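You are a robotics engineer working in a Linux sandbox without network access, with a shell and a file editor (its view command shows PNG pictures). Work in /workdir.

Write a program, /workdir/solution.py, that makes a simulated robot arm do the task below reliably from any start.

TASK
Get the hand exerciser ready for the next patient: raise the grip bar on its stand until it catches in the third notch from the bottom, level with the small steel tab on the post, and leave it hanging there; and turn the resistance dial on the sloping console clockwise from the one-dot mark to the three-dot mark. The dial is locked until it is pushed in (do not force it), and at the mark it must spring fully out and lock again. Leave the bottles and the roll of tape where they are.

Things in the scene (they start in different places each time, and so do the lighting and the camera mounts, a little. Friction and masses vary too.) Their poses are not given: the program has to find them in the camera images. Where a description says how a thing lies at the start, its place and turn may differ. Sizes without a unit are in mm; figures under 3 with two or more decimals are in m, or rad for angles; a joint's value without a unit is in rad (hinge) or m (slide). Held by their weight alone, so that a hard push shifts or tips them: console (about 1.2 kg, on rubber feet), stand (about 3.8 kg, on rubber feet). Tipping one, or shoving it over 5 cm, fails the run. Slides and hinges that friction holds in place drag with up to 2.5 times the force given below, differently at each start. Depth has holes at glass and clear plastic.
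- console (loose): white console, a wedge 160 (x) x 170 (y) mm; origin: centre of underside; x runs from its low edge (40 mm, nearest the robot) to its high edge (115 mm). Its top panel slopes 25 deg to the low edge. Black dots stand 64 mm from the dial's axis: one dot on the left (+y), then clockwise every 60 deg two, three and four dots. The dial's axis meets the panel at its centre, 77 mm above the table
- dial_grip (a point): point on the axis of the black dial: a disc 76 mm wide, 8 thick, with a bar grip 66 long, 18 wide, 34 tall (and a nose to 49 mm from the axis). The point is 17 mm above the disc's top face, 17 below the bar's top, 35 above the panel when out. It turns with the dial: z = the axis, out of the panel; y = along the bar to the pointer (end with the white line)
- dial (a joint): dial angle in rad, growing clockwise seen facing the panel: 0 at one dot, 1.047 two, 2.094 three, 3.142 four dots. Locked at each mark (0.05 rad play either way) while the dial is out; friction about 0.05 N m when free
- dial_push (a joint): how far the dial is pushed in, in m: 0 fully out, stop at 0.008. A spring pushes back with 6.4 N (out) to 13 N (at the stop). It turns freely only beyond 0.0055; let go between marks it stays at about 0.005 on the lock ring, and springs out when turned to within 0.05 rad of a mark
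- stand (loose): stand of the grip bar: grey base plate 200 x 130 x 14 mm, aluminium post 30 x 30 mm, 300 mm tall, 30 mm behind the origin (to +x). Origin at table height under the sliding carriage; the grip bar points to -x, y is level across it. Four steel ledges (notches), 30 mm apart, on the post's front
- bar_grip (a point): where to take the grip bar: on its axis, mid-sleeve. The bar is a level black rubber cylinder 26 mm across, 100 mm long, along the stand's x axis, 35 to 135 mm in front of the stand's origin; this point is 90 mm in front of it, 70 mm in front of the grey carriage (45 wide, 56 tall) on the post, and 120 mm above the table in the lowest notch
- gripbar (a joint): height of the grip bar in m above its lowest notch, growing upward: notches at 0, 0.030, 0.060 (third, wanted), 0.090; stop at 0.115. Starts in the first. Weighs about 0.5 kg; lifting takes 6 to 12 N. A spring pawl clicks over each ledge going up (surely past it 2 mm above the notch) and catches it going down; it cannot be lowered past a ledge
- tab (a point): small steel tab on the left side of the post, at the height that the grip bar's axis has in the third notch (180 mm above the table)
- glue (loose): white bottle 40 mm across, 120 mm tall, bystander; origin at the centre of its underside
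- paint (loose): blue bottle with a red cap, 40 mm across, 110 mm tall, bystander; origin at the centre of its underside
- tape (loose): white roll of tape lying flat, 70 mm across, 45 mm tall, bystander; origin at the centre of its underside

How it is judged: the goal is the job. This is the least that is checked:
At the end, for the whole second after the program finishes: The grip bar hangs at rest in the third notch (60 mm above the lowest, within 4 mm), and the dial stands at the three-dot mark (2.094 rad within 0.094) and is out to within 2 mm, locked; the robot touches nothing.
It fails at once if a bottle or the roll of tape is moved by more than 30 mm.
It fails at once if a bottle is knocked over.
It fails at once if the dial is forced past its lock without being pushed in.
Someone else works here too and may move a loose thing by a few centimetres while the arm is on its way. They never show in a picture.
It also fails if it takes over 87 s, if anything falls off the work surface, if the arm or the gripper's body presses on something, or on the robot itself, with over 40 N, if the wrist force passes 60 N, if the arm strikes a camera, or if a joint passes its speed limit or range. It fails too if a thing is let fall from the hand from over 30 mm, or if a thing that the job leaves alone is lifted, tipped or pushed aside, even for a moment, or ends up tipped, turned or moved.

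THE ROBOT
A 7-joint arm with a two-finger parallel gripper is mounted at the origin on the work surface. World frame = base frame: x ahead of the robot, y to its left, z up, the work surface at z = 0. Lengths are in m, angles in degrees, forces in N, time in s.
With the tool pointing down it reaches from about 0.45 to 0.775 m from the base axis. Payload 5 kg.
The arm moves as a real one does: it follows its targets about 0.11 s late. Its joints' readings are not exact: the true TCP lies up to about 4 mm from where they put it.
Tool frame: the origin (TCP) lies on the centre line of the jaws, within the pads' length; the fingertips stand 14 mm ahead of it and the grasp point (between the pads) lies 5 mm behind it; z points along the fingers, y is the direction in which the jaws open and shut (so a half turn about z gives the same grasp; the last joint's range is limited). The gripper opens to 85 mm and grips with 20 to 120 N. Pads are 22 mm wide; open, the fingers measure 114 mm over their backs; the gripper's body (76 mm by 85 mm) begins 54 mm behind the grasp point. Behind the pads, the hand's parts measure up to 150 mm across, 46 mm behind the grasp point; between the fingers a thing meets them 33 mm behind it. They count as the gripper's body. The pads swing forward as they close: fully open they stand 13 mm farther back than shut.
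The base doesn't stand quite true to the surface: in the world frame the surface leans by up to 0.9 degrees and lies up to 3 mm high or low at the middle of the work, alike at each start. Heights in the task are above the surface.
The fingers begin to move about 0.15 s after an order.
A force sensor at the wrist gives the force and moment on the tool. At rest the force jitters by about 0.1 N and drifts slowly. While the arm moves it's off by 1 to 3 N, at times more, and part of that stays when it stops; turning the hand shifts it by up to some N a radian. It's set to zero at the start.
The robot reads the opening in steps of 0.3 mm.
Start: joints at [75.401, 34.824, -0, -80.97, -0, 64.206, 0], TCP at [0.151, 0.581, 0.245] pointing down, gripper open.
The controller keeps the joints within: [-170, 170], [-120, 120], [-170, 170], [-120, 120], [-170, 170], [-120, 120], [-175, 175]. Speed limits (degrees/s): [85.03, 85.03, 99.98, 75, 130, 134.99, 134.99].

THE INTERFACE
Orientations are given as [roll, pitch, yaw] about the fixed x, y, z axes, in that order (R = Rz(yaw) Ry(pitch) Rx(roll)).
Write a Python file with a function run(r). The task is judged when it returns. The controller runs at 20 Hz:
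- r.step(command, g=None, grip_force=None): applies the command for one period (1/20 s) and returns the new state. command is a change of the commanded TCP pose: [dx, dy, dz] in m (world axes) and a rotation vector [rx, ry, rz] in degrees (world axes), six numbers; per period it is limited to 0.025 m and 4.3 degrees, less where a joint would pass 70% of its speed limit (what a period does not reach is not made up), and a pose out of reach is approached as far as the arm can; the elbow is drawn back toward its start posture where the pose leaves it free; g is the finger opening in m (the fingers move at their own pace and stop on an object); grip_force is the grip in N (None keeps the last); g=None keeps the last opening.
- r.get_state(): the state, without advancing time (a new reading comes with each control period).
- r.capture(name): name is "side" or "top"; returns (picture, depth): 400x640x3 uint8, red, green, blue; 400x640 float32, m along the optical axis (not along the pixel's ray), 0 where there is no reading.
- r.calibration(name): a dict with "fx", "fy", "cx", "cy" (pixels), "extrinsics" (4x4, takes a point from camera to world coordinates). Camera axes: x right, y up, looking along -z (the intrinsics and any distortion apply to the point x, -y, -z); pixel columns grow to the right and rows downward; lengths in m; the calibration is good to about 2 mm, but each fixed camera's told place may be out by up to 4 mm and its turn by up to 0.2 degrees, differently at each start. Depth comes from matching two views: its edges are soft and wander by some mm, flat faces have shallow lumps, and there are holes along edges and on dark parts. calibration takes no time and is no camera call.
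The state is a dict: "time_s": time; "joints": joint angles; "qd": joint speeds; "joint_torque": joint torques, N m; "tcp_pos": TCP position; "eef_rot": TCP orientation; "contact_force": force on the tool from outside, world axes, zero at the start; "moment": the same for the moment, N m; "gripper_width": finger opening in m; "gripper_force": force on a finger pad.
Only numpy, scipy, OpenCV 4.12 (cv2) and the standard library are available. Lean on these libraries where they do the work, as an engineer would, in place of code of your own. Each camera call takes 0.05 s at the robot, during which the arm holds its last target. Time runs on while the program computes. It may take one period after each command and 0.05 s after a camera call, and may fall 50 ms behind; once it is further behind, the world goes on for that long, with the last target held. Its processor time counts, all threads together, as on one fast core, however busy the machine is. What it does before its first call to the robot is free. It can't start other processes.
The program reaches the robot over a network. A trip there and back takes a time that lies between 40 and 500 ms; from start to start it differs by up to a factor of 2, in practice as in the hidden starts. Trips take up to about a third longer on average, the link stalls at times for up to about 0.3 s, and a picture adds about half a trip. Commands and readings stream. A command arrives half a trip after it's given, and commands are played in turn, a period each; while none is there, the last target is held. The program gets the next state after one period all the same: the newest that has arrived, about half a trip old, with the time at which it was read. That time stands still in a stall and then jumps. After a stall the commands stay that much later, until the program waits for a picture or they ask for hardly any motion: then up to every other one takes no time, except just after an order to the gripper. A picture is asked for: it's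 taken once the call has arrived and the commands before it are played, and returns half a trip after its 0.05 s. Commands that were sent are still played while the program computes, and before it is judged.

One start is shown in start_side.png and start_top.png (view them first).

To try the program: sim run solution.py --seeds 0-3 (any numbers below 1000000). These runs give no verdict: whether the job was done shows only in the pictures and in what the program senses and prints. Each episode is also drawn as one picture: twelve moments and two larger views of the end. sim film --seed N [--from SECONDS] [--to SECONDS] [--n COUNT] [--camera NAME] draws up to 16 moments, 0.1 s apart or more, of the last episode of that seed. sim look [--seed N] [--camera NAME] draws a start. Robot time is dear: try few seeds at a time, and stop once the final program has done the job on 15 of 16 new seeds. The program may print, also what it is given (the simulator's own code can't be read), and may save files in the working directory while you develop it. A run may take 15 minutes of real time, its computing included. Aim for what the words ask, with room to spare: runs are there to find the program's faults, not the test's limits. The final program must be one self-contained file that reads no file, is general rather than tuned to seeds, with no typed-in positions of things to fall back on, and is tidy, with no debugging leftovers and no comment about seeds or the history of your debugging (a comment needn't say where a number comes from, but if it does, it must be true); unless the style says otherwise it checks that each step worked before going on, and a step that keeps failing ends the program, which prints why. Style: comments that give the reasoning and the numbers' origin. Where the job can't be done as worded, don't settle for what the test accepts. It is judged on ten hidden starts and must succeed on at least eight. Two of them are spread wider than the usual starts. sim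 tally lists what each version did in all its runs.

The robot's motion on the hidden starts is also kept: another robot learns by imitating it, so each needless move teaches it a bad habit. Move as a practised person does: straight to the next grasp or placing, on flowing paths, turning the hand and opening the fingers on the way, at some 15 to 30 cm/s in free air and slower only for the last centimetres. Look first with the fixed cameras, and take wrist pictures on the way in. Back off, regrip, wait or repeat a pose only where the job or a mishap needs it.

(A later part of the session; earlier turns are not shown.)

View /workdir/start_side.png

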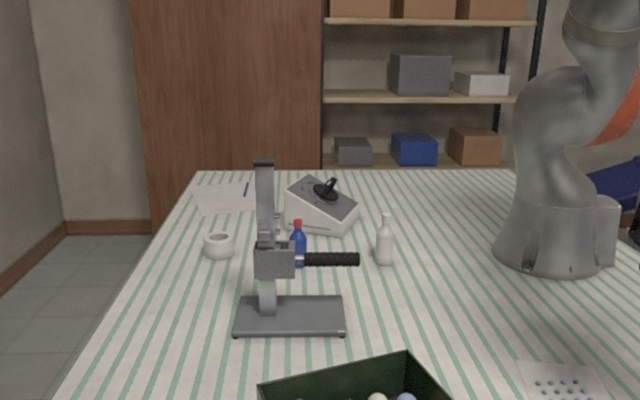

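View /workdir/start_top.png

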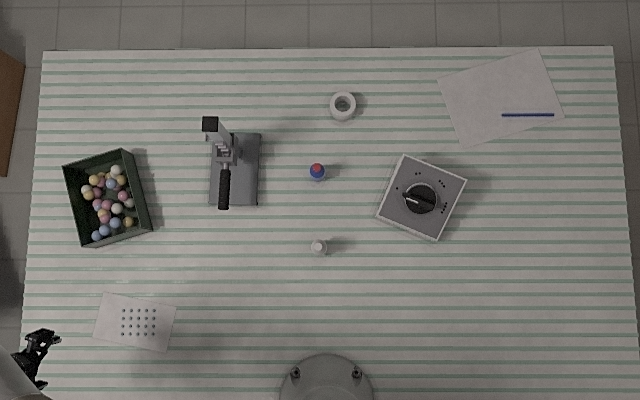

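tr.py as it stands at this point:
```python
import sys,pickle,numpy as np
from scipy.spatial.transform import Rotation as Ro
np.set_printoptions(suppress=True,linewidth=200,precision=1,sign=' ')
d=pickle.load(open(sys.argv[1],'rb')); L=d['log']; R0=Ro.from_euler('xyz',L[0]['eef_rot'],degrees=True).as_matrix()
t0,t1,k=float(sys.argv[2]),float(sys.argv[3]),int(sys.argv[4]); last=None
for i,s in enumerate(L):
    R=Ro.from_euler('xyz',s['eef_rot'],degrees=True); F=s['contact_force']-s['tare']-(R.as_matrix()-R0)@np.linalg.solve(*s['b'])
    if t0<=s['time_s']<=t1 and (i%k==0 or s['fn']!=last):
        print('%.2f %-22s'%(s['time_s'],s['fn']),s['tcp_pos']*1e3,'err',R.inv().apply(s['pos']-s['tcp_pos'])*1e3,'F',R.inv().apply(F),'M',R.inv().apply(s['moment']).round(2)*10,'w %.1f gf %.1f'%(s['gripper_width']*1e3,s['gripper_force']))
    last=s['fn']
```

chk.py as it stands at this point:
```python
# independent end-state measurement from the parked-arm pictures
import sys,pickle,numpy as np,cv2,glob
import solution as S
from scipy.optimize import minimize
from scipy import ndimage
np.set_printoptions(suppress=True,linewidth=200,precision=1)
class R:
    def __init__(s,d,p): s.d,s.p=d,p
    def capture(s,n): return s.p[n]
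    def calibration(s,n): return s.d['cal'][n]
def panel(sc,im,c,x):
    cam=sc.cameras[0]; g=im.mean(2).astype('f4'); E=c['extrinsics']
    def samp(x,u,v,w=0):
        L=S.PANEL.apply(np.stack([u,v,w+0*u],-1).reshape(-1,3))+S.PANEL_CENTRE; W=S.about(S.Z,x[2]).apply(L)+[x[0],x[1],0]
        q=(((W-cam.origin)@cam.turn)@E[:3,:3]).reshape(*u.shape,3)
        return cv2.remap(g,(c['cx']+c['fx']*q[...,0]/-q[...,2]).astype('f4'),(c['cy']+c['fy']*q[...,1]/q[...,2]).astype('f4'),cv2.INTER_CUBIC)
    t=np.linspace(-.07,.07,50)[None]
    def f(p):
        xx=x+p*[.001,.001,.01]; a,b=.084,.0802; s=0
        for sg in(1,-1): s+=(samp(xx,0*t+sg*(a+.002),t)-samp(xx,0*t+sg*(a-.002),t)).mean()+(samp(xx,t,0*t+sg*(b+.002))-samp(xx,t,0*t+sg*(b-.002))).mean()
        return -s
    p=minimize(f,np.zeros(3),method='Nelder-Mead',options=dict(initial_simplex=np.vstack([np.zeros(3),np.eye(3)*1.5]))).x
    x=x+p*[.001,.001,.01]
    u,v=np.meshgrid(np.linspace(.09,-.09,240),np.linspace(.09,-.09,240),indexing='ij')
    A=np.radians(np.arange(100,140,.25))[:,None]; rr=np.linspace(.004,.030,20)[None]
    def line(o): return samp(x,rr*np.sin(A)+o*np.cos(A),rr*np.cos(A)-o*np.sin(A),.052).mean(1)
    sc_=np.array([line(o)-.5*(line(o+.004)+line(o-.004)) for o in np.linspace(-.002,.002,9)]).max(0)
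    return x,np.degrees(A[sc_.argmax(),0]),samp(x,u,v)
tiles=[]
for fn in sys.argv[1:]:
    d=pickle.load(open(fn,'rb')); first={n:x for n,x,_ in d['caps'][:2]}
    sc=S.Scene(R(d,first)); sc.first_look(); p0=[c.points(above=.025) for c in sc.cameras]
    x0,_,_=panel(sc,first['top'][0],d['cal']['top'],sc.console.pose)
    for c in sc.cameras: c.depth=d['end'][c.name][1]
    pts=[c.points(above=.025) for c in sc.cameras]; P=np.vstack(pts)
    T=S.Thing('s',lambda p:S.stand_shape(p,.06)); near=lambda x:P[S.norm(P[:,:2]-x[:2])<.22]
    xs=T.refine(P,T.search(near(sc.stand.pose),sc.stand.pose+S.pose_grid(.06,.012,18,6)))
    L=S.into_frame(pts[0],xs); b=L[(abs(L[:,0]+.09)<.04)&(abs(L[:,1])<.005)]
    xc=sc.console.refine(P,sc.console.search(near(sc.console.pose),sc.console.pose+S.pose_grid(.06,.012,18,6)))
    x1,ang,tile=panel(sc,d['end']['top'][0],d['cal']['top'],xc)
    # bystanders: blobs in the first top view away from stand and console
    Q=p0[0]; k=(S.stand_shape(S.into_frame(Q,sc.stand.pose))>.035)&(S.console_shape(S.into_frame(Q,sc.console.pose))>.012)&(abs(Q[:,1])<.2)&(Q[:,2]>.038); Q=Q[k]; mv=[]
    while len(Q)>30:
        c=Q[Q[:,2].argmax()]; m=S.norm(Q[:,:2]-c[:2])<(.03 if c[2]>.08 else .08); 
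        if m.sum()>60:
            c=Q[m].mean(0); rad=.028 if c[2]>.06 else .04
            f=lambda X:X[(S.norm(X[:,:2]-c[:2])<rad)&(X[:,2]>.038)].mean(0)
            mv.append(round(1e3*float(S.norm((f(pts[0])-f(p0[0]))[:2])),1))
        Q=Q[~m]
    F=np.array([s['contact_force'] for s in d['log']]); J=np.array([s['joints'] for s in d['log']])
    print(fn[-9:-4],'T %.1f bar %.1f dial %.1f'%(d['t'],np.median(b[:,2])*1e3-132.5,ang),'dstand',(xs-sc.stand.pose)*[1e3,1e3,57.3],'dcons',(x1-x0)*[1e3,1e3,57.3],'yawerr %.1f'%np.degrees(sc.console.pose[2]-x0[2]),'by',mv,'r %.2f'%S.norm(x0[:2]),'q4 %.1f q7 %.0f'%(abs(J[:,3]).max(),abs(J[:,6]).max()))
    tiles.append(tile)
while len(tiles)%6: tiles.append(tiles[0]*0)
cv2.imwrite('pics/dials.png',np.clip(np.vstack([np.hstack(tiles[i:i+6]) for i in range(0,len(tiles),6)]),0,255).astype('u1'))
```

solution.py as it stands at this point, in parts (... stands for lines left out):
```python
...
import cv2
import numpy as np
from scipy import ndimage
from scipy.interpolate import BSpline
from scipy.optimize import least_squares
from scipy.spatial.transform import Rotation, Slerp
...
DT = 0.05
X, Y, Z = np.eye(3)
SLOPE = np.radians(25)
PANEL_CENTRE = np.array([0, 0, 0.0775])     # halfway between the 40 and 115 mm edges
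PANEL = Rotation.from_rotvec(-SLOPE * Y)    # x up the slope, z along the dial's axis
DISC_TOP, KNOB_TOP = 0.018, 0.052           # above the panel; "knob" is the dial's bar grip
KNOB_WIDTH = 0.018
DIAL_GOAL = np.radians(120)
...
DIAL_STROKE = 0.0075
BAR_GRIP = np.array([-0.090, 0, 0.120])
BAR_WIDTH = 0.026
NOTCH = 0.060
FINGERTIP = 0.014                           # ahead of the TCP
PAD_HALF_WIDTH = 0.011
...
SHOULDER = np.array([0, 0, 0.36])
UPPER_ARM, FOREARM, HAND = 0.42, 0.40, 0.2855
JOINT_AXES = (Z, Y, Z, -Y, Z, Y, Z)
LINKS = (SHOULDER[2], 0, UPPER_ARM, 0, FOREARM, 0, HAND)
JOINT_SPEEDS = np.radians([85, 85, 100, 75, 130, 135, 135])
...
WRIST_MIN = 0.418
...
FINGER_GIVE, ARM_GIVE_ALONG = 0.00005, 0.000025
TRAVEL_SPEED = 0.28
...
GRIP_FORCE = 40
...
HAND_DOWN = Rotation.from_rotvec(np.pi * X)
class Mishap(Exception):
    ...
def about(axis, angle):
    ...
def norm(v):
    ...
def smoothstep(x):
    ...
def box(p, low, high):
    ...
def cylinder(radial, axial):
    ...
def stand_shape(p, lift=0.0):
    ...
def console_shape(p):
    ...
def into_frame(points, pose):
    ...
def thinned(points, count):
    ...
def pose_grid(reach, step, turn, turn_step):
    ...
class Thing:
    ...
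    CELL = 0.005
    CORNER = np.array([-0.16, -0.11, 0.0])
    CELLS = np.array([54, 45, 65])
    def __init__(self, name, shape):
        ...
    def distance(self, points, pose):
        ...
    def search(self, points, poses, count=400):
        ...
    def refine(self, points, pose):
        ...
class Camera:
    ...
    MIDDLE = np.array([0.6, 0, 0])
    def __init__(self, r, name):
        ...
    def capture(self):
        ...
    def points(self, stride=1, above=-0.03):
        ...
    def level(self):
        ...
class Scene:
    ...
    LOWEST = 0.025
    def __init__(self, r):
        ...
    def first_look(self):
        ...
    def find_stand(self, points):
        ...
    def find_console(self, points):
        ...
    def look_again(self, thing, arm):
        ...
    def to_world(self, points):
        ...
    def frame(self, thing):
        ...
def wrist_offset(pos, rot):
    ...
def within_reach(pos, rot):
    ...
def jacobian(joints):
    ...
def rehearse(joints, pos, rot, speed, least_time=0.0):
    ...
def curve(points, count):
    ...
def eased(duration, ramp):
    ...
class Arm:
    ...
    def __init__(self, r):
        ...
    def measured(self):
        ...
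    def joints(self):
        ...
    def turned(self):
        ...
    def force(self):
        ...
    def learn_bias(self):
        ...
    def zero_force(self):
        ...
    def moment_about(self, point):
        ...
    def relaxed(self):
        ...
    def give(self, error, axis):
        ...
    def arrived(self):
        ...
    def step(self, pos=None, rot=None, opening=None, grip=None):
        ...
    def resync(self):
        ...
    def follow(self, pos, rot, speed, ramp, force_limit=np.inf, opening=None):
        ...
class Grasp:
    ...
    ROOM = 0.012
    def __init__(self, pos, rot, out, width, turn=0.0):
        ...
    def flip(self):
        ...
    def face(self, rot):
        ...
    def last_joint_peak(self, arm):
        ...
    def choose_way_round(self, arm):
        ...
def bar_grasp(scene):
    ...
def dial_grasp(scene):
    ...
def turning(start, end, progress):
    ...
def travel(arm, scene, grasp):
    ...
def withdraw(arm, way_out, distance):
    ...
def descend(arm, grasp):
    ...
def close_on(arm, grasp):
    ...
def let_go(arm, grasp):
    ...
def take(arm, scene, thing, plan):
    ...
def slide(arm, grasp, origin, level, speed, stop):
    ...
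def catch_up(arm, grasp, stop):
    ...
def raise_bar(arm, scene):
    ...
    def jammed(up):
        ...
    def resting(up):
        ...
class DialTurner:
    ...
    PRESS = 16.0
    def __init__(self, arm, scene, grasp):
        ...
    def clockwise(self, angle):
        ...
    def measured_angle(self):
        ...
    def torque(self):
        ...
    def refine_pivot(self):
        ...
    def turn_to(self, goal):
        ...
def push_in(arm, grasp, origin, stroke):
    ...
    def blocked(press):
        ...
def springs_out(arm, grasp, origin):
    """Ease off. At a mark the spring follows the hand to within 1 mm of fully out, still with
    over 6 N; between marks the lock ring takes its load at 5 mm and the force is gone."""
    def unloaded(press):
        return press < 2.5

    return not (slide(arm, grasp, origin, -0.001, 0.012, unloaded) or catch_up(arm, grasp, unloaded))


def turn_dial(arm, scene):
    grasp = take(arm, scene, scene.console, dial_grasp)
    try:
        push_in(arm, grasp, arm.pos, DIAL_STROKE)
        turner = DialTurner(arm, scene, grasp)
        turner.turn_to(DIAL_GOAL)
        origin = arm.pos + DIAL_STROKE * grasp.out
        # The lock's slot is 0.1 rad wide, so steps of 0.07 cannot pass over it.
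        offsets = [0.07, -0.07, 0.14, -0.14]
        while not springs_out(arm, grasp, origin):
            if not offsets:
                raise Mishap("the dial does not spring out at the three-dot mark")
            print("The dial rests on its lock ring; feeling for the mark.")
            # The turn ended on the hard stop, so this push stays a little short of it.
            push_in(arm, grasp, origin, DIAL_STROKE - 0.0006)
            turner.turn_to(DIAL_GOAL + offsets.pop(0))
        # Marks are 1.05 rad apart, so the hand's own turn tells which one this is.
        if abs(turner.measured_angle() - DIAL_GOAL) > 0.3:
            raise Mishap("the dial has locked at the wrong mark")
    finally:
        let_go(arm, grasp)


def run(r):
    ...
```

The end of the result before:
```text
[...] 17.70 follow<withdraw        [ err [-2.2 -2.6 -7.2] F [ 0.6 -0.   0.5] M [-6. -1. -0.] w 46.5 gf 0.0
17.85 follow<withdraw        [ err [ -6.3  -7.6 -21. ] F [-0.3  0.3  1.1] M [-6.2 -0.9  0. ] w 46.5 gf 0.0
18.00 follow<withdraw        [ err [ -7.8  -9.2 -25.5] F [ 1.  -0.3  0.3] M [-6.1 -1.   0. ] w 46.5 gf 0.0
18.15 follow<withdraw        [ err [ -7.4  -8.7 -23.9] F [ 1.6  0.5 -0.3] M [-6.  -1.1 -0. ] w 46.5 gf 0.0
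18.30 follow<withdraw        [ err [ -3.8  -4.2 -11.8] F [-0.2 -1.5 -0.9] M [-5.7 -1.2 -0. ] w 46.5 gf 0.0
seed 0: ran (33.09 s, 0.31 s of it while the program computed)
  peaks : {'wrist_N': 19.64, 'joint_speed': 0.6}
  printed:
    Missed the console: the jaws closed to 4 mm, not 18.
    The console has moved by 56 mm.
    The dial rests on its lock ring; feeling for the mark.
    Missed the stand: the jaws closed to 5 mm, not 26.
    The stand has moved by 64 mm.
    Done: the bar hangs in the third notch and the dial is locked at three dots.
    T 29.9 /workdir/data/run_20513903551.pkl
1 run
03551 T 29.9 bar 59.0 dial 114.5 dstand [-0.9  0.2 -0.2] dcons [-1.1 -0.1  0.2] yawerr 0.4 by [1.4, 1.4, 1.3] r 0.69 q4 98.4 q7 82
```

```bash
cd /workdir; python3 chk.py data/run_20513903551.pkl data/run_19840312736.pkl data/run_19842987012.pkl; python3 -c "
import cv2; a=cv2.imread('pics/dials.png')[:,:720]; cv2.imwrite('pics/a.png',cv2.resize(a,None,fx=2.2,fy=2.2,interpolation=cv2.INTER_CUBIC))"; python3 tr.py data/run_20513903551.pkl 12.5 18 2 | cut -c1-30,52- | grep -v follow
```

View /workdir/pics/a.png

```text
03551 T 29.9 bar 59.0 dial 114.5 dstand [-0.9  0.2 -0.2] dcons [-1.1 -0.1  0.2] yawerr 0.4 by [1.4, 1.4, 1.3] r 0.69 q4 98.4 q7 82
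12736 T 18.4 bar 59.5 dial 115.0 dstand [-0.2  0.3 -0.1] dcons [-0.2  0.1  0. ] yawerr 0.4 by [1.5, 1.9, 0.4] r 0.69 q4 97.5 q7 79
87012 T 18.4 bar 58.9 dial 119.8 dstand [ 0.3 -0.7 -0.2] dcons [ 0.  -0.1  0.1] yawerr 0.4 by [1.7, 0.3, 0.9] r 0.67 q4 101.6 q7 135
12.57 turn_to<turn_dial      [ err [-0.1  0.6  0.3] F [ -1.5   1.5 -11.9] M [-2.6 -6.3 -0.8] w 17.2 gf 42.0
12.68 turn_to<turn_dial      [ err [-0.1  0.6  0.3] F [ -1.8   2.7 -11.7] M [-3.4 -6.  -0.8] w 17.2 gf 42.0
12.78 turn_to<turn_dial      [ err [-0.1  0.6  0.3] F [ -1.5   2.7 -12.6] M [-4.5 -6.  -0.8] w 17.2 gf 42.1
12.88 turn_to<turn_dial      [ err [-0.1  0.6  0.3] F [ -1.6   3.1 -14.1] M [-5.1 -6.1 -0.8] w 17.2 gf 42.3
12.97 turn_to<turn_dial      [ err [-0.1  0.7  0.3] F [ -0.5   3.9 -15.1] M [-6.2 -6.1 -0.7] w 17.2 gf 42.5
13.07 turn_to<turn_dial      [ err [-0.1  0.7  0.3] F [ -0.6   3.6 -15.6] M [-7.  -5.9 -0.7] w 17.2 gf 42.6
13.18 turn_to<turn_dial      [ err [-0.   0.7  0.3] F [ -0.6   4.  -16.6] M [-7.6 -5.4 -0.7] w 17.2 gf 42.7
13.28 turn_to<turn_dial      [ err [-0.1  0.7  0.3] F [ -1.2   4.  -15.9] M [-8.  -4.7 -0.8] w 17.2 gf 42.7
13.38 turn_to<turn_dial      [ err [ 0.   0.7  0.3] F [ -0.3   3.9 -16.3] M [-8.5 -3.7 -0.7] w 17.2 gf 42.7
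13.47 turn_to<turn_dial      [ err [ 0.   0.5  0.3] F [  0.1   4.4 -17.1] M [-8.8 -2.6 -0.6] w 17.2 gf 42.7
13.57 turn_to<turn_dial      [ err [ 0.   0.5  0.3] F [  0.9   4.3 -15.9] M [-8.5 -1.5 -0.5] w 17.2 gf 42.6
13.68 turn_to<turn_dial      [ err [-0.   0.2  0.3] F [  2.1   4.2 -15.4] M [-9.2  0.7 -0.5] w 17.2 gf 42.5
13.72 slide<springs_out      [ err [ 0.1  0.3  0.3] F [  1.1   4.4 -15. ] M [-8.5 -0.8 -0.4] w 17.2 gf 42.4
13.78 slide<springs_out      [ err [ 0.1  0.2  0.2] F [  1.4   4.2 -15. ] M [-8.5 -0.8 -0.4] w 17.2 gf 42.4
13.87 slide<springs_out      [ err [ 0.1  0.2 -0.5] F [  1.    3.9 -13.5] M [-7.8 -1.4 -0.5] w 17.2 gf 42.2
13.97 slide<springs_out      [ err [ 0.1  0.1 -1.3] F [  1.    3.3 -11.3] M [-6.4 -1.4 -0.4] w 17.2 gf 41.9
14.07 slide<springs_out      [ err [ 0.   0.2 -1.7] F [  1.    2.9 -10.5] M [-6.2 -1.2 -0.5] w 17.2 gf 41.8
14.18 slide<springs_out      [ err [ 0.1  0.1 -1.7] F [ 0.8  3.2 -9.7] M [-6.5 -1.5 -0.5] w 17.2 gf 41.7
14.27 slide<springs_out      [ err [ 0.1  0.1 -1.8] F [ 1.   3.4 -8.7] M [-6.3 -1.8 -0.4] w 17.2 gf 41.6
14.38 slide<push_in          [ err [ 0.   0.1 -1.3] F [ 2.2  1.3  4.2] M [-2.  -0.5 -0.5] w 17.2 gf 39.8
14.47 slide<push_in          [ err [ 0.1 -0.2  0. ] F [ 1.6  3.   6.7] M [-5.3 -2.7 -0.8] w 17.2 gf 39.4
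14.57 slide<push_in          [ err [ 0.1 -0.1  1.4] F [ 1.   3.2  3.3] M [-5.6 -4.  -0.6] w 17.2 gf 39.7
14.68 slide<push_in          [ err [ 0.1  0.   2.3] F [-0.3  4.7 -6.3] M [-9.1 -5.5 -0.7] w 17.2 gf 41.1
14.78 slide<push_in          [ err [ 0.1  0.1  2.4] F [-0.4  5.1 -9.8] M [-10.   -5.7  -0.5] w 17.2 gf 41.6
14.88 slide<push_in          [ err [ 0.1  0.1  1.6] F [ -0.7   5.1 -10.4] M [-9.5 -5.8 -0.5] w 17.2 gf 41.8
14.97 catch_up<push_in       [ err [ 0.2  0.1  0.6] F [ -0.9   4.7 -11.3] M [-9.  -5.7 -0.5] w 17.2 gf 42.0
15.03 turn_to<turn_dial      [ err [ 0.1  0.1  0.3] F [ -0.8   4.9 -11.4] M [-8.9 -5.5 -0.4] w 17.2 gf 42.0
15.07 turn_to<turn_dial      [ err [ 0.1  0.2  0.3] F [ -0.7   4.7 -11.7] M [-8.9 -5.1 -0.4] w 17.2 gf 42.0
15.18 turn_to<turn_dial      [ err [ 0.1  0.3  0.2] F [ -0.4   4.4 -11.8] M [-8.6 -4.4 -0.6] w 17.2 gf 42.0
15.28 slide<springs_out      [ err [ 0.1  0.2  0.3] F [  0.5   4.2 -11.5] M [-7.9 -2.6 -0.6] w 17.2 gf 42.0
15.38 slide<springs_out      [ err [ 0.   0.1 -0.2] F [  2.3   4.5 -11.6] M [-8.6  0.7 -0.4] w 17.2 gf 42.0
15.47 slide<springs_out      [ err [ 0.1  0.1 -1. ] F [  1.4   4.2 -10.8] M [-7.9 -0.6 -0.4] w 17.2 gf 41.9
15.57 slide<springs_out      [ err [ 0.1  0.1 -1.6] F [  1.4   4.3 -10.5] M [-8.  -1.2 -0.4] w 17.2 gf 41.9
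15.67 slide<springs_out      [ err [-0.   0.1 -1.7] F [ 1.3  3.6 -9.5] M [-7.3 -1.3 -0.4] w 17.2 gf 41.8
15.78 slide<springs_out      [ err [ 0.1  0.1 -1.7] F [ 1.2  3.3 -8.7] M [-6.5 -1.1 -0.4] w 17.2 gf 41.7
15.87 slide<springs_out      [ err [ 0.1  0.1 -1.7] F [ 1.   3.  -7.9] M [-5.9 -1.3 -0.4] w 17.2 gf 41.6
15.97 slide<springs_out      [ err [ 0.1  0.1 -0.9] F [ 1.   2.8 -7.2] M [-5.2 -1.  -0.4] w 17.2 gf 41.5
16.07 catch_up<springs_out   [ err [ 0.1  0.1 -0.2] F [ 1.4  2.7 -6.8] M [-5.  -0.8 -0.3] w 17.2 gf 41.4
16.12 let_go<turn_dial       [ err [ 0.1  0.1 -0. ] F [ 1.3  2.6 -6.6] M [-5.  -0.9 -0.4] w 17.2 gf 41.4
16.18 let_go<turn_dial       [ err [ 0.1  0.1  0.1] F [ 1.3  2.7 -6.5] M [-4.9 -0.8 -0.4] w 17.2 gf 41.4
16.27 let_go<turn_dial       [ err [ 0.1  0.1  0.1] F [ 1.4  2.5 -6.4] M [-4.5 -0.8 -0.4] w 17.2 gf 41.3
16.37 let_go<turn_dial       [ err [ 0.   0.1  0. ] F [ 3.6  2.3  0.2] M [-2.9 -2.6  0.5] w 25.5 gf 0.0
```

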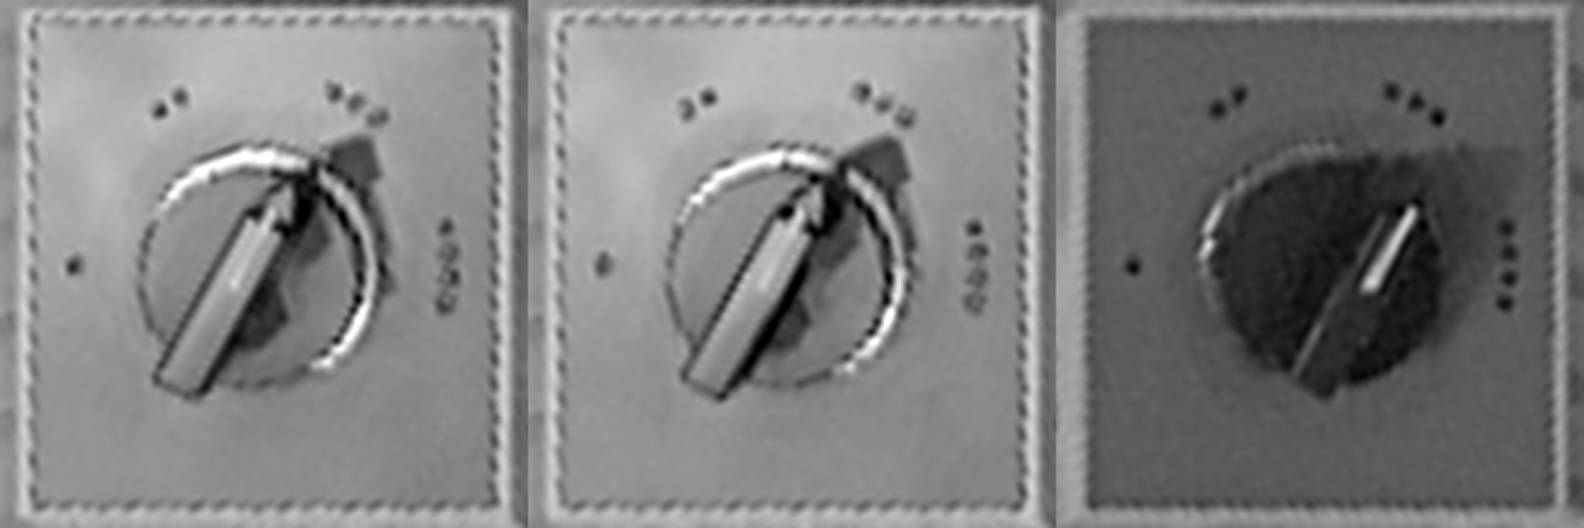

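```bash
cd /workdir; python3 - <<'E'
s=open('solution.py').read()
def rep(a,b):
    global s
    assert s.count(a)==1,a
    s=s.replace(a,b)
rep('''    over 6 N; between marks the lock ring takes its load at 5 mm and the force is gone."""''','''    over 6 N; between marks the lock ring stops it at 5 mm and the force turns to a pull."""''')
rep("press < 2.5","press < 1")
rep("so steps of 0.07 cannot pass over it.\n        offsets = [0.07, -0.07, 0.14, -0.14]","so steps of 0.07 cannot pass over it.\n        # If all fail, the dial is left at the best guess.\n        offsets = [0.07, -0.07, 0.14, -0.14, 0]")
open('solution.py','w').write(s)
s=open('chk.py').read()
rep("    return x,np.degrees(A[sc_.argmax(),0])","""    if samp(x,u[:20,100:140]-.02,v[:20,100:140]).mean()>125:   # glare: use the knob top's long edges
        rr=np.linspace(-.03,.03,30)[None]
        sc_=np.array([line(o+.007)-line(o+.0105)+line(o-.007)-line(o-.0105) for o in np.linspace(-.003,.003,13)]).max(0)
    return x,np.degrees(A[sc_.argmax(),0])""")
rep("Q=Q[k]; mv=[]","""Q=Q[k]; mv=[]
    from scipy.spatial import cKDTree
    from scipy.spatial.transform import Rotation as Ro
    Rs=Ro.from_euler('xyz',[s['eef_rot'] for s in d['log']],degrees=True); Ps=np.array([s['tcp_pos'] for s in d['log']]); tr=cKDTree(sc.to_world(Q[(S.console_shape(S.into_frame(Q,sc.console.pose))>.025)&(Q[:,2]<.13)]))
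    clr=min((tr.query(Ps+Rs.apply(c))[0]-r_).min() for c,r_ in[([0,.03,0],.015),([0,-.03,0],.015),([0,.055,-.05],.02),([0,-.055,-.05],.02),([0,0,-.09],.045)])""")
rep("'by',mv,","'by',mv,'clr %.0f'%(clr*1e3),")
open('chk.py','w').write(s)
E
python3 chk.py data/run_20513903551.pkl data/run_20040080375.pkl data/run_20104588326.pkl; cat solution.py; awk 'length>100' solution.py
```

```text
03551 T 29.9 bar 59.0 dial 119.0 dstand [-0.9  0.2 -0.2] dcons [-1.1 -0.1  0.2] yawerr 0.4 by [1.4, 1.4, 1.3] clr 43 r 0.69 q4 98.4 q7 82
80375 T 18.4 bar 60.3 dial 118.2 dstand [-0.4 -0.8  0.5] dcons [ 0.4 -0.2 -0.1] yawerr -0.7 by [4.1, 2.2, 1.8] clr 67 r 0.52 q4 118.7 q7 56
88326 T 18.3 bar 58.6 dial 118.7 dstand [ 1.2 -0.6  1. ] dcons [-0.7 -0.1 -0.1] yawerr -0.6 by [1.7, 0.7, 1.3] clr 36 r 0.49 q4 118.1 q7 32
"""Set up the hand exerciser: grip bar to the third notch, dial to the three-dot mark.

The stand and the console are found by fitting their known shapes to the depth pictures
of both fixed cameras, and each is sought again from just above it in case it was moved.
That is good to some mm. The rest is done by feel: the hand centres itself as the jaws
close, gives way sideways while it holds on, and confirms the ledge and the dial's lock
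by the wrist force.
"""
import cv2
import numpy as np
from scipy import ndimage
from scipy.interpolate import BSpline
from scipy.optimize import least_squares
from scipy.spatial.transform import Rotation, Slerp

# ---------------------------------------------------------------- known sizes
# From the task's description unless a comment says otherwise; m, N, s, rad.
DT = 0.05
X, Y, Z = np.eye(3)

SLOPE = np.radians(25)
PANEL_CENTRE = np.array([0, 0, 0.0775])     # halfway between the 40 and 115 mm edges
PANEL = Rotation.from_rotvec(-SLOPE * Y)    # x up the slope, z along the dial's axis
DISC_TOP, KNOB_TOP = 0.018, 0.052           # above the panel; "knob" is the dial's bar grip
KNOB_WIDTH = 0.018
DIAL_GOAL = np.radians(120)
# The dial is free beyond 5.5 mm and has a hard stop at 8; the arm gives 0.3 under the spring.
DIAL_STROKE = 0.0075

BAR_GRIP = np.array([-0.090, 0, 0.120])
BAR_WIDTH = 0.026
NOTCH = 0.060

FINGERTIP = 0.014                           # ahead of the TCP
PAD_HALF_WIDTH = 0.011

# The link lengths of a KUKA iiwa 14. With the hand's length they reproduce the
# start TCP from the start joints.
SHOULDER = np.array([0, 0, 0.36])
UPPER_ARM, FOREARM, HAND = 0.42, 0.40, 0.2855
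JOINT_AXES = (Z, Y, Z, -Y, Z, Y, Z)
LINKS = (SHOULDER[2], 0, UPPER_ARM, 0, FOREARM, 0, HAND)
JOINT_SPEEDS = np.radians([85, 85, 100, 75, 130, 135, 135])
# The elbow stops at 120 deg, with the wrist 0.410 from the shoulder; this is 118.7 deg.
WRIST_MIN = 0.418

# Measured by pressing on the bar and the dial, in m/N: sideways the fingers bend by
# this much more than the joints' readings show, and along the tool the arm gives this much.
FINGER_GIVE, ARM_GIVE_ALONG = 0.00005, 0.000025

TRAVEL_SPEED = 0.28
# Two pads at this force carry the 13 N of either job with a friction of only 0.2.
GRIP_FORCE = 40

# Fingers along -z, jaws closing along y.
HAND_DOWN = Rotation.from_rotvec(np.pi * X)


class Mishap(Exception):
    """A step did not work; the message says why."""


def about(axis, angle):
    return Rotation.from_rotvec(np.multiply.outer(angle, axis))


def norm(v):
    return np.linalg.norm(v, axis=-1)


def smoothstep(x):
    x = np.clip(x, 0, 1)
    return x * x * (3 - 2 * x)


# --------------------------------------------------------------------- shapes
# Signed distances (negative inside) from points in a thing's own frame.

def box(p, low, high):
    low, high = np.array(low), np.array(high)
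    q = np.abs(p - (low + high) / 2) - (high - low) / 2
    return norm(np.maximum(q, 0)) + np.minimum(q.max(-1), 0)


def cylinder(radial, axial):
    """From the distances beyond the curved face and beyond the end faces."""
    return (np.hypot(np.maximum(radial, 0), np.maximum(axial, 0))
            + np.minimum(np.maximum(radial, axial), 0))


def stand_shape(p, lift=0.0):
    """Post, carriage and bar. The carriage's back face was measured in depth pictures."""
    q = p - lift * Z
    post = box(p, (0.015, -0.015, 0), (0.045, 0.015, 0.300))
    carriage = box(q, (-0.020, -0.0225, 0.092), (0.052, 0.0225, 0.148))
    bar = cylinder(np.hypot(q[:, 1], q[:, 2] - BAR_GRIP[2]) - BAR_WIDTH / 2,
                   np.abs(q[:, 0] + 0.085) - 0.050)
    return np.minimum.reduce([post, carriage, bar])


def console_shape(p):
    """Wedge, disc and knob, with the dial at the one-dot mark."""
    q = (p - PANEL_CENTRE) @ PANEL.as_matrix()
    wedge = np.maximum(box(p, (-0.080, -0.085, -0.1), (0.080, 0.085, 0.2)), q[:, 2])
    disc = cylinder(np.hypot(q[:, 0], q[:, 1]) - 0.038, np.abs(q[:, 2]) - DISC_TOP)
    knob = box(q, (-KNOB_WIDTH / 2, -0.033, 0), (KNOB_WIDTH / 2, 0.033, KNOB_TOP))
    return np.minimum.reduce([wedge, disc, knob])


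# ----------------------------------------------------------------- perception
# Things stand on the table, so a pose is (x, y, yaw) in a frame levelled on it.

def into_frame(points, pose):
    """Points (n, 3) in the frame of one pose (3,) or of many (m, 3)."""
    x, y, yaw = np.asarray(pose).T[..., None]
    dx, dy = points[:, 0] - x, points[:, 1] - y
    c, s = np.cos(yaw), np.sin(yaw)
    return np.stack([c * dx + s * dy, c * dy - s * dx, points[:, 2] + 0 * dx], -1)


def thinned(points, count):
    return points[np.linspace(0, len(points) - 1, min(count, len(points))).astype(int)]


def pose_grid(reach, step, turn, turn_step):
    shifts = np.arange(-reach, reach + step / 2, step)
    turns = np.radians(np.arange(-turn, turn + turn_step / 2, turn_step))
    return np.stack(np.meshgrid(shifts, shifts, turns), -1).reshape(-1, 3)


class Thing:
    """A known shape whose pose is fitted to depth points."""
    CELL = 0.005
    CORNER = np.array([-0.16, -0.11, 0.0])
    CELLS = np.array([54, 45, 65])

    def __init__(self, name, shape):
        self.name, self.shape, self.pose = name, shape, None
        # Closeness to the surface, tabulated so that a search costs only look-ups.
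        # Its 8 mm width bridges the search's steps.
        centres = np.indices(self.CELLS).reshape(3, -1).T * self.CELL + self.CORNER
        self.closeness = np.exp(-(shape(centres) / 0.008) ** 2).reshape(self.CELLS)

    def distance(self, points, pose):
        return np.abs(self.shape(into_frame(points, pose)))

    def search(self, points, poses, count=400):
        """The pose among many that puts most of a sample of the points on the surface."""
        local = into_frame(thinned(points, count), poses)
        cells = ((local - self.CORNER) / self.CELL).reshape(-1, 3).T
        score = ndimage.map_coordinates(self.closeness, cells, order=0)
        return poses[score.reshape(len(poses), -1).sum(1).argmax()]

    def refine(self, points, pose):
        """Robust least squares; 3 mm is the depth noise measured on the bare table."""
        points = points[norm(points[:, :2] - pose[:2]) < 0.16]
        for gate, count in ((0.020, 300), (0.010, 1500)):
            near = thinned(points[self.distance(points, pose) < gate], count)
            if len(near) < 100:
                raise Mishap(f"too little of the {self.name} is in view")
            pose = least_squares(lambda p: self.shape(into_frame(near, p)), pose,
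                                 loss="soft_l1", f_scale=0.003, x_scale=[1, 1, 10],
                                 ftol=1e-3, max_nfev=8).x
        return pose


class Camera:
    """A fixed depth camera, levelled on the table as it sees it."""
    # Where the table's plane is measured: the middle of the arm's reach.
    MIDDLE = np.array([0.6, 0, 0])

    def __init__(self, r, name):
        self.r, self.name = r, name
        c = r.calibration(name)
        row, col = np.mgrid[:400, :640]
        rays = np.stack([(col - c["cx"]) / c["fx"], (c["cy"] - row) / c["fy"],
                         -np.ones(row.shape)], -1)
        self.rays = (rays @ c["extrinsics"][:3, :3].T).astype(np.float32)
        self.origin = c["extrinsics"][:3, 3].copy()
        self.turn = np.eye(3)
        self.depth = None

    def capture(self):
        self.depth = self.r.capture(self.name)[1]

    def points(self, stride=1, above=-0.03):
        """The last picture's points in the work area, up to the top of the post."""
        depth, rays = self.depth[::stride, ::stride], self.rays[::stride, ::stride]
        height = self.origin[2] + depth * (rays @ self.turn[2].astype(np.float32))
        keep = (depth > 0) & (height > above) & (height < 0.31)
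        p = self.origin + (rays[keep] * depth[keep, None]) @ self.turn.T
        return p[(p[:, 0] > 0.22) & (p[:, 0] < 0.95) & (np.abs(p[:, 1]) < 0.62)]

    def level(self):
        """Make the table z = 0. Returns its lean (a rotation vector) and its height."""
        p = self.points(stride=3) - self.MIDDLE
        p = p[(p[:, 2] < 0.02) & (np.abs(p[:, 0]) < 0.28) & (np.abs(p[:, 1]) < 0.5)]
        terms = np.c_[p[:, :2], np.ones(len(p))]
        flat = np.ones(len(p), bool)
        for _ in range(4):
            plane = np.linalg.lstsq(terms[flat], p[flat, 2], rcond=None)[0]
            error = p[:, 2] - terms @ plane
            flat = np.abs(error) < 2.5 * error[flat].std()
        lean = np.array([plane[1], -plane[0], 0])
        self.turn = Rotation.from_rotvec(-lean).as_matrix()
        self.origin = self.turn @ (self.origin - self.MIDDLE - plane[2] * Z) + self.MIDDLE
        return np.append(lean, plane[2])


class Scene:
    """Where the stand and the console are."""
    # Lower points belong to the table or to the stand's 14 mm base plate.
    LOWEST = 0.025

    def __init__(self, r):
        self.stand = Thing("stand", stand_shape)
        self.console = Thing("console", console_shape)
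        self.cameras = [Camera(r, "top"), Camera(r, "side")]
        self.lean, self.height = Rotation.identity(), 0.0
        self.bar_lift = 0.0

    def first_look(self):
        for camera in self.cameras:
            camera.capture()
        # Each camera's told place is off by some mm in its own way, so the mean of
        # the two is the best guess, for the table here and for the things below.
        table = np.mean([camera.level() for camera in self.cameras], 0)
        self.lean, self.height = Rotation.from_rotvec(table[:3]), table[3]
        top, side = (camera.points(above=self.LOWEST) for camera in self.cameras)
        self.find_stand(top)
        self.find_console(top)
        things = (self.stand, self.console)
        by_top = np.array([thing.refine(top, thing.pose) for thing in things])
        by_side = np.array([thing.refine(side, p) for thing, p in zip(things, by_top)])
        shift = np.append((by_side - by_top)[:, :2].mean(0) / 2, 0)
        self.cameras[0].origin += shift
        self.cameras[1].origin -= shift
        for thing, a, b in zip(things, by_top, by_side):
            thing.pose = (a + b) / 2

    def find_stand(self, points):
        """Only the post is as tall as 0.3 m; the bar is then sought all around it."""
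        cap = points[points[:, 2] > 0.28]
        if len(cap) < 20:
            raise Mishap("the stand's post is not in view")
        post = np.median(cap, 0)[:2]
        yaw = np.radians(np.arange(-180, 180, 4))
        poses = np.c_[post[0] - 0.030 * np.cos(yaw), post[1] - 0.030 * np.sin(yaw), yaw]
        near = points[(norm(points[:, :2] - post) < 0.17) & (points[:, 2] > 0.1)]
        self.stand.pose = self.stand.search(near, poses)

    def find_console(self, points):
        """The panel is the largest patch of the height map with a 25 deg slope."""
        cell = 0.01
        low = points[:, :2].min(0)
        index = tuple(((points[:, :2] - low) / cell).astype(int).T)
        count = np.zeros((index[0].max() + 1, index[1].max() + 1))
        total = count.copy()
        np.add.at(count, index, 1)
        np.add.at(total, index, points[:, 2])
        height = total / np.maximum(count, 1)
        rise = np.stack([ndimage.sobel(height, axis) / (8 * cell) for axis in (0, 1)], -1)
        sloped = (np.abs(norm(rise) - np.tan(SLOPE)) < 0.12) & (count > 5)
        # A window of the console's size holds most such cells when it lies on the console.
        slope = ndimage.uniform_filter(rise * sloped[..., None], (15, 15, 1), mode="constant")
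        best = np.unravel_index(norm(slope).argmax(), height.shape)
        if norm(slope[best]) < 0.06:
            raise Mishap("the console's panel is not in view")
        guess = np.append(low + (np.array(best) + 0.5) * cell,
                          np.arctan2(slope[best][1], slope[best][0]))
        near = points[norm(points[:, :2] - guess[:2]) < 0.15]
        self.console.pose = self.console.search(near, guess + pose_grid(0.036, 0.012, 12, 6))

    def look_again(self, thing, arm):
        """Follow a thing that someone may have moved, until two looks agree."""
        for _ in range(4):
            for camera in self.cameras:
                camera.capture()
            points = np.vstack([camera.points(above=self.LOWEST) for camera in self.cameras])
            points = points[norm(points[:, :2] - thing.pose[:2]) < 0.22]
            # Leave out the hand: 150 mm across the jaws, from the fingertips back.
            in_hand = arm.rot.inv().apply(self.to_world(points) - arm.pos)
            points = points[(in_hand[:, 2] > FINGERTIP + 0.01)
                            | (norm(in_hand[:, :2] / [0.055, 0.085]) > 1)]
            pose = thing.search(points, thing.pose + pose_grid(0.072, 0.012, 18, 6), 200)
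            # The thin bar yields few points, so the stand's turn needs a finer search.
            near = points[thing.distance(points, pose) < 0.04]
            pose = thing.search(near, pose + pose_grid(0.012, 0.004, 20, 4), 500)
            pose = thing.refine(points, pose)
            # Fits with the arm in the way scatter by up to about 4 mm and 1.5 deg;
            # within that, the earlier pose stands.
            change = pose - thing.pose
            if norm(change[:2]) < 0.005 and abs(change[2]) < np.radians(2.5):
                return
            print(f"The {thing.name} has moved by {norm(change[:2]) * 1000:.0f} mm.")
            thing.pose = pose
        raise Mishap(f"the {thing.name} does not stay in one place")

    def to_world(self, points):
        return self.lean.apply(points - Camera.MIDDLE) + Camera.MIDDLE + self.height * Z

    def frame(self, thing):
        """A thing's origin and orientation in the world."""
        x, y, yaw = thing.pose
        return self.to_world(np.array([x, y, 0])), self.lean * about(Z, yaw)


# --------------------------------------------------------------------- motion

def wrist_offset(pos, rot):
    """From the shoulder to the wrist, for a TCP pose (or many)."""
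    return pos - HAND * rot.apply(Z) - SHOULDER


def within_reach(pos, rot):
    """Lean the hand outward about the TCP where the elbow could not fold far enough."""
    toward, back = pos - SHOULDER, -rot.apply(Z)
    span = norm(toward)
    # A soft maximum, so that the lean sets in gradually along a path.
    wanted = WRIST_MIN + 0.003 * np.logaddexp(0, (norm(wrist_offset(pos, rot)) - WRIST_MIN) / 0.003)
    angle = np.arccos(np.clip((wanted ** 2 - span ** 2 - HAND ** 2) / (2 * span * HAND), -1, 1))
    axis = np.cross(back, toward)
    lean = np.arctan2(norm(axis), (back * toward).sum(-1)) - angle
< truncated lines 327-522 >
...robot, so at a near console the wrist would have to come closer
    than the elbow allows. The hand then leans, and keeps that lean relative to the dial
    all through the turn. Leaning along the knob keeps the pads flat on it; leaning
    across it leaves only edges in contact, so that counts three times as much.
    """
    origin, frame = scene.frame(scene.console)
    centre, panel = origin + frame.apply(PANEL_CENTRE), frame * PANEL
    axis = panel.apply(Z)
    along, across = np.radians(np.mgrid[-40:41, 0:27]).reshape(2, -1)
    back = np.c_[np.sin(across), np.cos(across) * np.sin(along), np.cos(across) * np.cos(along)]
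    # The pads reach 24 mm down the 34 mm knob; less if they lean across it, so that
    # the two edges in contact stay nearly opposite each other.
    depth = np.maximum(0.024 - 0.04 * across, 0.016)
    middle = np.outer(KNOB_TOP - depth / 2, Z)
    tips_ahead = depth / 2 * np.cos(across) - KNOB_WIDTH / 2 * np.sin(across)
    tcp = middle + back * (FINGERTIP - tips_ahead)[:, None]
    # Checked a little beyond the mark, to leave room for finding it.
    span = np.min([norm(centre + (panel * about(Z, -turn)).apply(tcp + HAND * back) - SHOULDER)
                   for turn in np.linspace(0, DIAL_GOAL + 0.15, 10)], 0)
    shortfall = np.maximum(WRIST_MIN - span, 0)
    i = np.argmin(along ** 2 + (3 * across) ** 2 + 1000 * shortfall)
    if shortfall[i] > 0.005:
        raise Mishap("the console stands too near the robot to turn its dial")
    lean = about(X, -along[i]) * about(Y, across[i])
    rot = panel * lean * about(Z, np.pi / 2) * HAND_DOWN
    width = KNOB_WIDTH * np.cos(across[i]) + depth[i] * np.sin(across[i])
    return Grasp(centre + panel.apply(tcp[i]), rot, axis, width, DIAL_GOAL)


def turning(start, end, progress):
    return Slerp([0, 1], Rotation.concatenate([start, end]))(smoothstep(progress))


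def travel(arm, scene, grasp):
    """One sweep from the last grasp to above the next, bowed inward to clear the post."""
    # Balls (distance behind the TCP, radius) that cover fingers, gripper and wrist.
    behind, radius = np.array([[0, 0.05, 0.11, 0.17, 0.23, HAND],
                               [0.04, 0.075, 0.055, 0.055, 0.06, 0.08]])
    origin, frame = scene.frame(scene.stand)
    start = [arm.pos]
    if arm.way_out is not None:
        start += [arm.pos + 0.04 * arm.way_out, arm.pos + 0.08 * arm.way_out]
    # The hand turns only once the fingers are clear of what they held.
    lead = 0.04 if len(start) > 1 else 0
    end = [grasp.hover + 0.05 * grasp.out, grasp.hover]
    middle = (start[-1] + end[0]) / 2
    inward = -middle * [1, 1, 0] / norm(middle[:2])
    best = np.inf
    for bow in np.arange(0, 0.25, 0.04):
        pos, run = curve(start + [middle + bow * inward] + end, 50)
        rot = within_reach(pos, turning(arm.rot, grasp.rot, (run - lead) / (run[-1] - lead)))
        balls = pos[:, None] - behind[:, None] * rot.apply(Z)[:, None]
        gap = stand_shape(frame.inv().apply(balls.reshape(-1, 3) - origin), scene.bar_lift)
        gap = (gap.reshape(len(pos), -1) - radius).min(1)
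        # 60 mm allows for a stand moved meanwhile; near the ends less has to do.
        wanted = np.minimum(0.06, np.minimum(gap[0] + 0.2 * norm((pos - pos[0])[:, :2]),
                                             gap[-1] + 0.2 * norm((pos - pos[-1])[:, :2])))
        lacking = max((wanted - gap).max() - 0.003, 0)
        if run[-1] + 10 * lacking < best:
            best, path = run[-1] + 10 * lacking, (pos, rot)
        if lacking == 0:
            break
    arm.way_out = None
    # The jolt of a stalled link alone was seen to show as 9 N at this speed.
    arm.follow(*path, TRAVEL_SPEED, ramp=0.45, force_limit=20, opening=grasp.opening)


def withdraw(arm, way_out, distance):
    pos, _ = curve([arm.pos, arm.pos + distance * way_out], 15)
    rot = within_reach(pos, turning(arm.rot, arm.rot, np.zeros(len(pos))))
    arm.follow(pos, rot, speed=0.16, ramp=0.3)


def descend(arm, grasp):
    """Down around the thing; any sideways correction is made while still above it."""
    aside = norm(np.cross(grasp.hover - arm.pos, grasp.out))
    above = [grasp.hover] * 2 if aside > 0.005 else [grasp.hover - 0.015 * grasp.out]
    pos, run = curve([arm.pos] + above + [grasp.pos], 25)
    rot = turning(arm.rot, grasp.rot, run / (run[-1] - 0.025))
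    arm.follow(pos, within_reach(pos, rot), speed=0.11, ramp=0.35, force_limit=8)


def close_on(arm, grasp):
    """Close the jaws and centre the hand by touch.

    The arm is stiff enough (about 7 N/mm sideways, measured) to drag the thing to
    wherever the jaws meet. But when one pad touches, the opening left tells how far
    off centre the hand is, and the hand steps over by that much.
    """
    jaws = arm.rot.apply(Y)
    opening, held = grasp.opening, 0
    for _ in range(round(4 / DT)):
        pad, width = arm.state["gripper_force"], arm.state["gripper_width"]
        if pad < 0.3 and arm.arrived():
            arm.zero_force()
        gripping = pad > 0.7 * GRIP_FORCE
        push = arm.force() @ jaws
        shift = 0.0
        if pad > 0.3 and abs(push) > 1.5:
            slack = 0 if gripping else max(width - grasp.width, 0) / 2
            shift = (arm.relaxed() - arm.pos) @ jaws + np.sign(push) * slack
            shift = np.clip(shift, -0.004, 0.004)
        # At 25 mm/s a pad goes on 2.5 mm in the 0.2 s that the hand takes to respond.
        # Past the thing's width the jaws are sent shut, so that the full grip builds up.
        opening = opening - 0.025 * DT if opening > grasp.width - 0.002 else 0.0
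        arm.step(arm.pos + shift * jaws, opening=opening, grip=GRIP_FORCE)
        held = held + 1 if gripping else 0
        if held >= 2 or width < grasp.width - 0.006:
            break
    width = arm.state["gripper_width"]
    if held < 2 or abs(width - grasp.width) > 0.005:
        raise Mishap(f"the jaws closed to {width * 1000:.0f} mm, not {grasp.width * 1000:.0f}")


def let_go(arm, grasp):
    """Open, and go on as soon as the pads are off the thing."""
    for _ in range(round(1.5 / DT)):
        arm.step(opening=grasp.opening)
        if arm.state["gripper_width"] > grasp.width + 0.002 and arm.state["gripper_force"] < 1:
            arm.way_out = grasp.out
            return
    raise Mishap("the jaws do not open")


def take(arm, scene, thing, plan):
    """Go to a thing and grip it. It is sought again from just above, as it may have moved."""
    grasp = plan(scene)
    grasp.choose_way_round(arm)
    travel(arm, scene, grasp)
    for tries_left in (2, 1, 0):
        scene.look_again(thing, arm)
        arm.resync()
        arm.zero_force()
        grasp = plan(scene)
        grasp.face(arm.rot)
        try:
            descend(arm, grasp)
            close_on(arm, grasp)
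            return grasp
        except Mishap as mishap:
            print(f"Missed the {thing.name}: {mishap}.")
            if arm.state["gripper_width"] < grasp.opening - 0.002:
                let_go(arm, grasp)
            withdraw(arm, grasp.out, max((grasp.hover - arm.pos) @ grasp.out, 0.02))
            if not tries_left:
                raise Mishap(f"the {thing.name} could not be gripped in three tries") from None


# ------------------------------------------------------------------- the jobs

def slide(arm, grasp, origin, level, speed, stop):
    """Move the held thing along grasp.out to a level counted from origin, giving way sideways.

    Ends early, returning True, once stop(force along grasp.out) holds. Otherwise it
    returns as the last command goes out, so that the next move can flow on from it.
    """
    first = (arm.pos - origin) @ grasp.out
    for share in eased(abs(level - first) / speed + DT, 0.25):
        rise = first + share * (level - first) - (arm.pos - origin) @ grasp.out
        arm.step(arm.pos + rise * grasp.out + arm.give(arm.relaxed() - arm.pos, grasp.out))
        if stop(arm.force() @ grasp.out):
            return True
    return False


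def catch_up(arm, grasp, stop):
    """Wait until the readings show the last command's level; True if stop() holds first."""
    for _ in range(round(0.8 / DT)):
        if stop(arm.force() @ grasp.out):
            return True
        if abs((arm.measured()[0] - ARM_GIVE_ALONG * arm.force() - arm.pos) @ grasp.out) < 0.0005:
            return False
        arm.step()
    return False


def raise_bar(arm, scene):
    grasp = take(arm, scene, scene.stand, bar_grasp)
    origin = arm.pos

    def jammed(up):
        return up < -30        # lifting takes 12 N at most

    def resting(up):
        return up > 2          # a hanging bar pulls down, its friction being less than its weight

    # The pawl is past the ledge 2 mm above the notch and the next one is 30 mm higher.
    for beyond in (0.007, 0.016):
        stuck = slide(arm, grasp, origin, NOTCH + beyond, 0.08, jammed)
        # The ledge is met as the move eases out; the stiff arm seeks further only at a creep.
        caught = (slide(arm, grasp, origin, NOTCH, 0.02, resting)
                  or slide(arm, grasp, origin, NOTCH - 0.004, 0.003, resting))
        level = (arm.measured()[0] - origin) @ grasp.out
        if caught and abs(level - NOTCH) < 0.004:
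            scene.bar_lift = NOTCH
            let_go(arm, grasp)
            return
        if stuck or caught:
            break
    # Whatever went wrong, the bar is set down on a ledge before it is let go.
    slide(arm, grasp, origin, -0.002, 0.004, resting)
    let_go(arm, grasp)
    raise Mishap("the grip bar did not catch in the third notch")


class DialTurner:
    """Turns the gripped, pushed-in dial about an axis that it refines by feel."""
    # A little over the spring's 13 N, so that the dial rides lightly on its stop.
    PRESS = 16.0

    def __init__(self, arm, scene, grasp):
        self.arm, self.axis, self.start_rot = arm, grasp.out, arm.rot
        origin, frame = scene.frame(scene.console)
        # The seen axis, carried along with the step that centred the hand.
        self.start = arm.relaxed()
        self.seen = origin + frame.apply(PANEL_CENTRE) + self.start - grasp.pos
        self.pivot = self.seen
        self.lhs, self.rhs = 0.01 * np.eye(3), np.zeros(3)
        self.angle = 0.0
        self.idle_torque = self.torque()

    def clockwise(self, angle):
        return about(self.axis, -angle)

    def measured_angle(self):
        return -(self.arm.measured()[1] * self.start_rot.inv()).as_rotvec() @ self.axis

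    def torque(self):
        return self.arm.moment_about(self.pivot) @ self.axis

    def refine_pivot(self):
        """A held point goes round the true axis: least squares for that axis' place."""
        turn = self.clockwise(self.measured_angle()).as_matrix()
        lever = np.eye(3) - turn
        self.lhs += lever.T @ lever
        self.rhs += lever.T @ (self.arm.relaxed() - self.seen - turn @ (self.start - self.seen))
        self.pivot = self.seen + np.linalg.solve(self.lhs, self.rhs)

    def turn_to(self, goal):
        arm, first = self.arm, self.angle
        for share in eased(abs(goal - first) / np.radians(55) + DT, 0.5):
            if arm.fresh:
                self.refine_pivot()
            angle = first + share * (goal - first)
            pos = self.pivot + self.clockwise(angle - self.angle).apply(arm.pos - self.pivot)
            # The reading is some periods old, so it is turned on to the present angle.
            ahead = self.clockwise(angle - self.measured_angle())
            relaxed = self.pivot + ahead.apply(arm.relaxed() - self.pivot)
            # 0.003 mm/N a period is stable on the stop's 35 N/mm with up to 0.6 s of delay.
            press = arm.force() @ self.axis
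            pos = pos + arm.give(relaxed - pos, self.axis)
            pos = pos + 3e-6 * arm.fresh * (press - self.PRESS) * self.axis
            arm.step(pos, self.clockwise(angle) * self.start_rot)
            self.angle = angle
            # Free, it takes at most 0.125 N m.
            if abs(self.torque() - self.idle_torque) > 0.6:
                raise Mishap("the dial resists, and is not to be forced")


def push_in(arm, grasp, origin, stroke):
    """Unlock the dial, and make sure of it before anything is turned."""
    def blocked(press):
        return press > 22       # the spring gives 13 N at most

    if not slide(arm, grasp, origin, -stroke, 0.018, blocked):
        catch_up(arm, grasp, blocked)
    depth, press = (origin - arm.measured()[0]) @ grasp.out, arm.force() @ grasp.out
    # The spring gives 11 N at 5.5 mm; 3 N of that is allowed for the sensor.
    if depth < 0.0058 or press < 8:
        raise Mishap(f"the dial went in {depth * 1000:.1f} mm, pushing back with {press:.0f} N")


def springs_out(arm, grasp, origin):
    """Ease off. At a mark the spring follows the hand to within 1 mm of fully out, still with
    over 6 N; between marks the lock ring stops it at 5 mm and the force turns to a pull."""
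    def unloaded(press):
        return press < 1

    return not (slide(arm, grasp, origin, -0.001, 0.012, unloaded) or catch_up(arm, grasp, unloaded))


def turn_dial(arm, scene):
    grasp = take(arm, scene, scene.console, dial_grasp)
    try:
        push_in(arm, grasp, arm.pos, DIAL_STROKE)
        turner = DialTurner(arm, scene, grasp)
        turner.turn_to(DIAL_GOAL)
        origin = arm.pos + DIAL_STROKE * grasp.out
        # The lock's slot is 0.1 rad wide, so steps of 0.07 cannot pass over it.
        # If all fail, the dial is left at the best guess.
        offsets = [0.07, -0.07, 0.14, -0.14, 0]
        while not springs_out(arm, grasp, origin):
            if not offsets:
                raise Mishap("the dial does not spring out at the three-dot mark")
            print("The dial rests on its lock ring; feeling for the mark.")
            # The turn ended on the hard stop, so this push stays a little short of it.
            push_in(arm, grasp, origin, DIAL_STROKE - 0.0006)
            turner.turn_to(DIAL_GOAL + offsets.pop(0))
        # Marks are 1.05 rad apart, so the hand's own turn tells which one this is.
        if abs(turner.measured_angle() - DIAL_GOAL) > 0.3:
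            raise Mishap("the dial has locked at the wrong mark")
    finally:
        let_go(arm, grasp)


def run(r):
    scene = Scene(r)
    arm = Arm(r)
    try:
        scene.first_look()
        # The nearer thing first, so that the hand crosses the table once.
        jobs = [(scene.stand, raise_bar), (scene.console, turn_dial)]
        for _, job in sorted(jobs, key=lambda job: norm(job[0].pose[:2] - arm.pos[:2])):
            job(arm, scene)
        print("Done: the bar hangs in the third notch and the dial is locked at three dots.")
    except Mishap as mishap:
        print(f"Stopped: {mishap}.")
    if arm.way_out is not None:
        withdraw(arm, arm.way_out, 0.08)
    return not (slide(arm, grasp, origin, -0.001, 0.012, unloaded) or catch_up(arm, grasp, unloaded))
```

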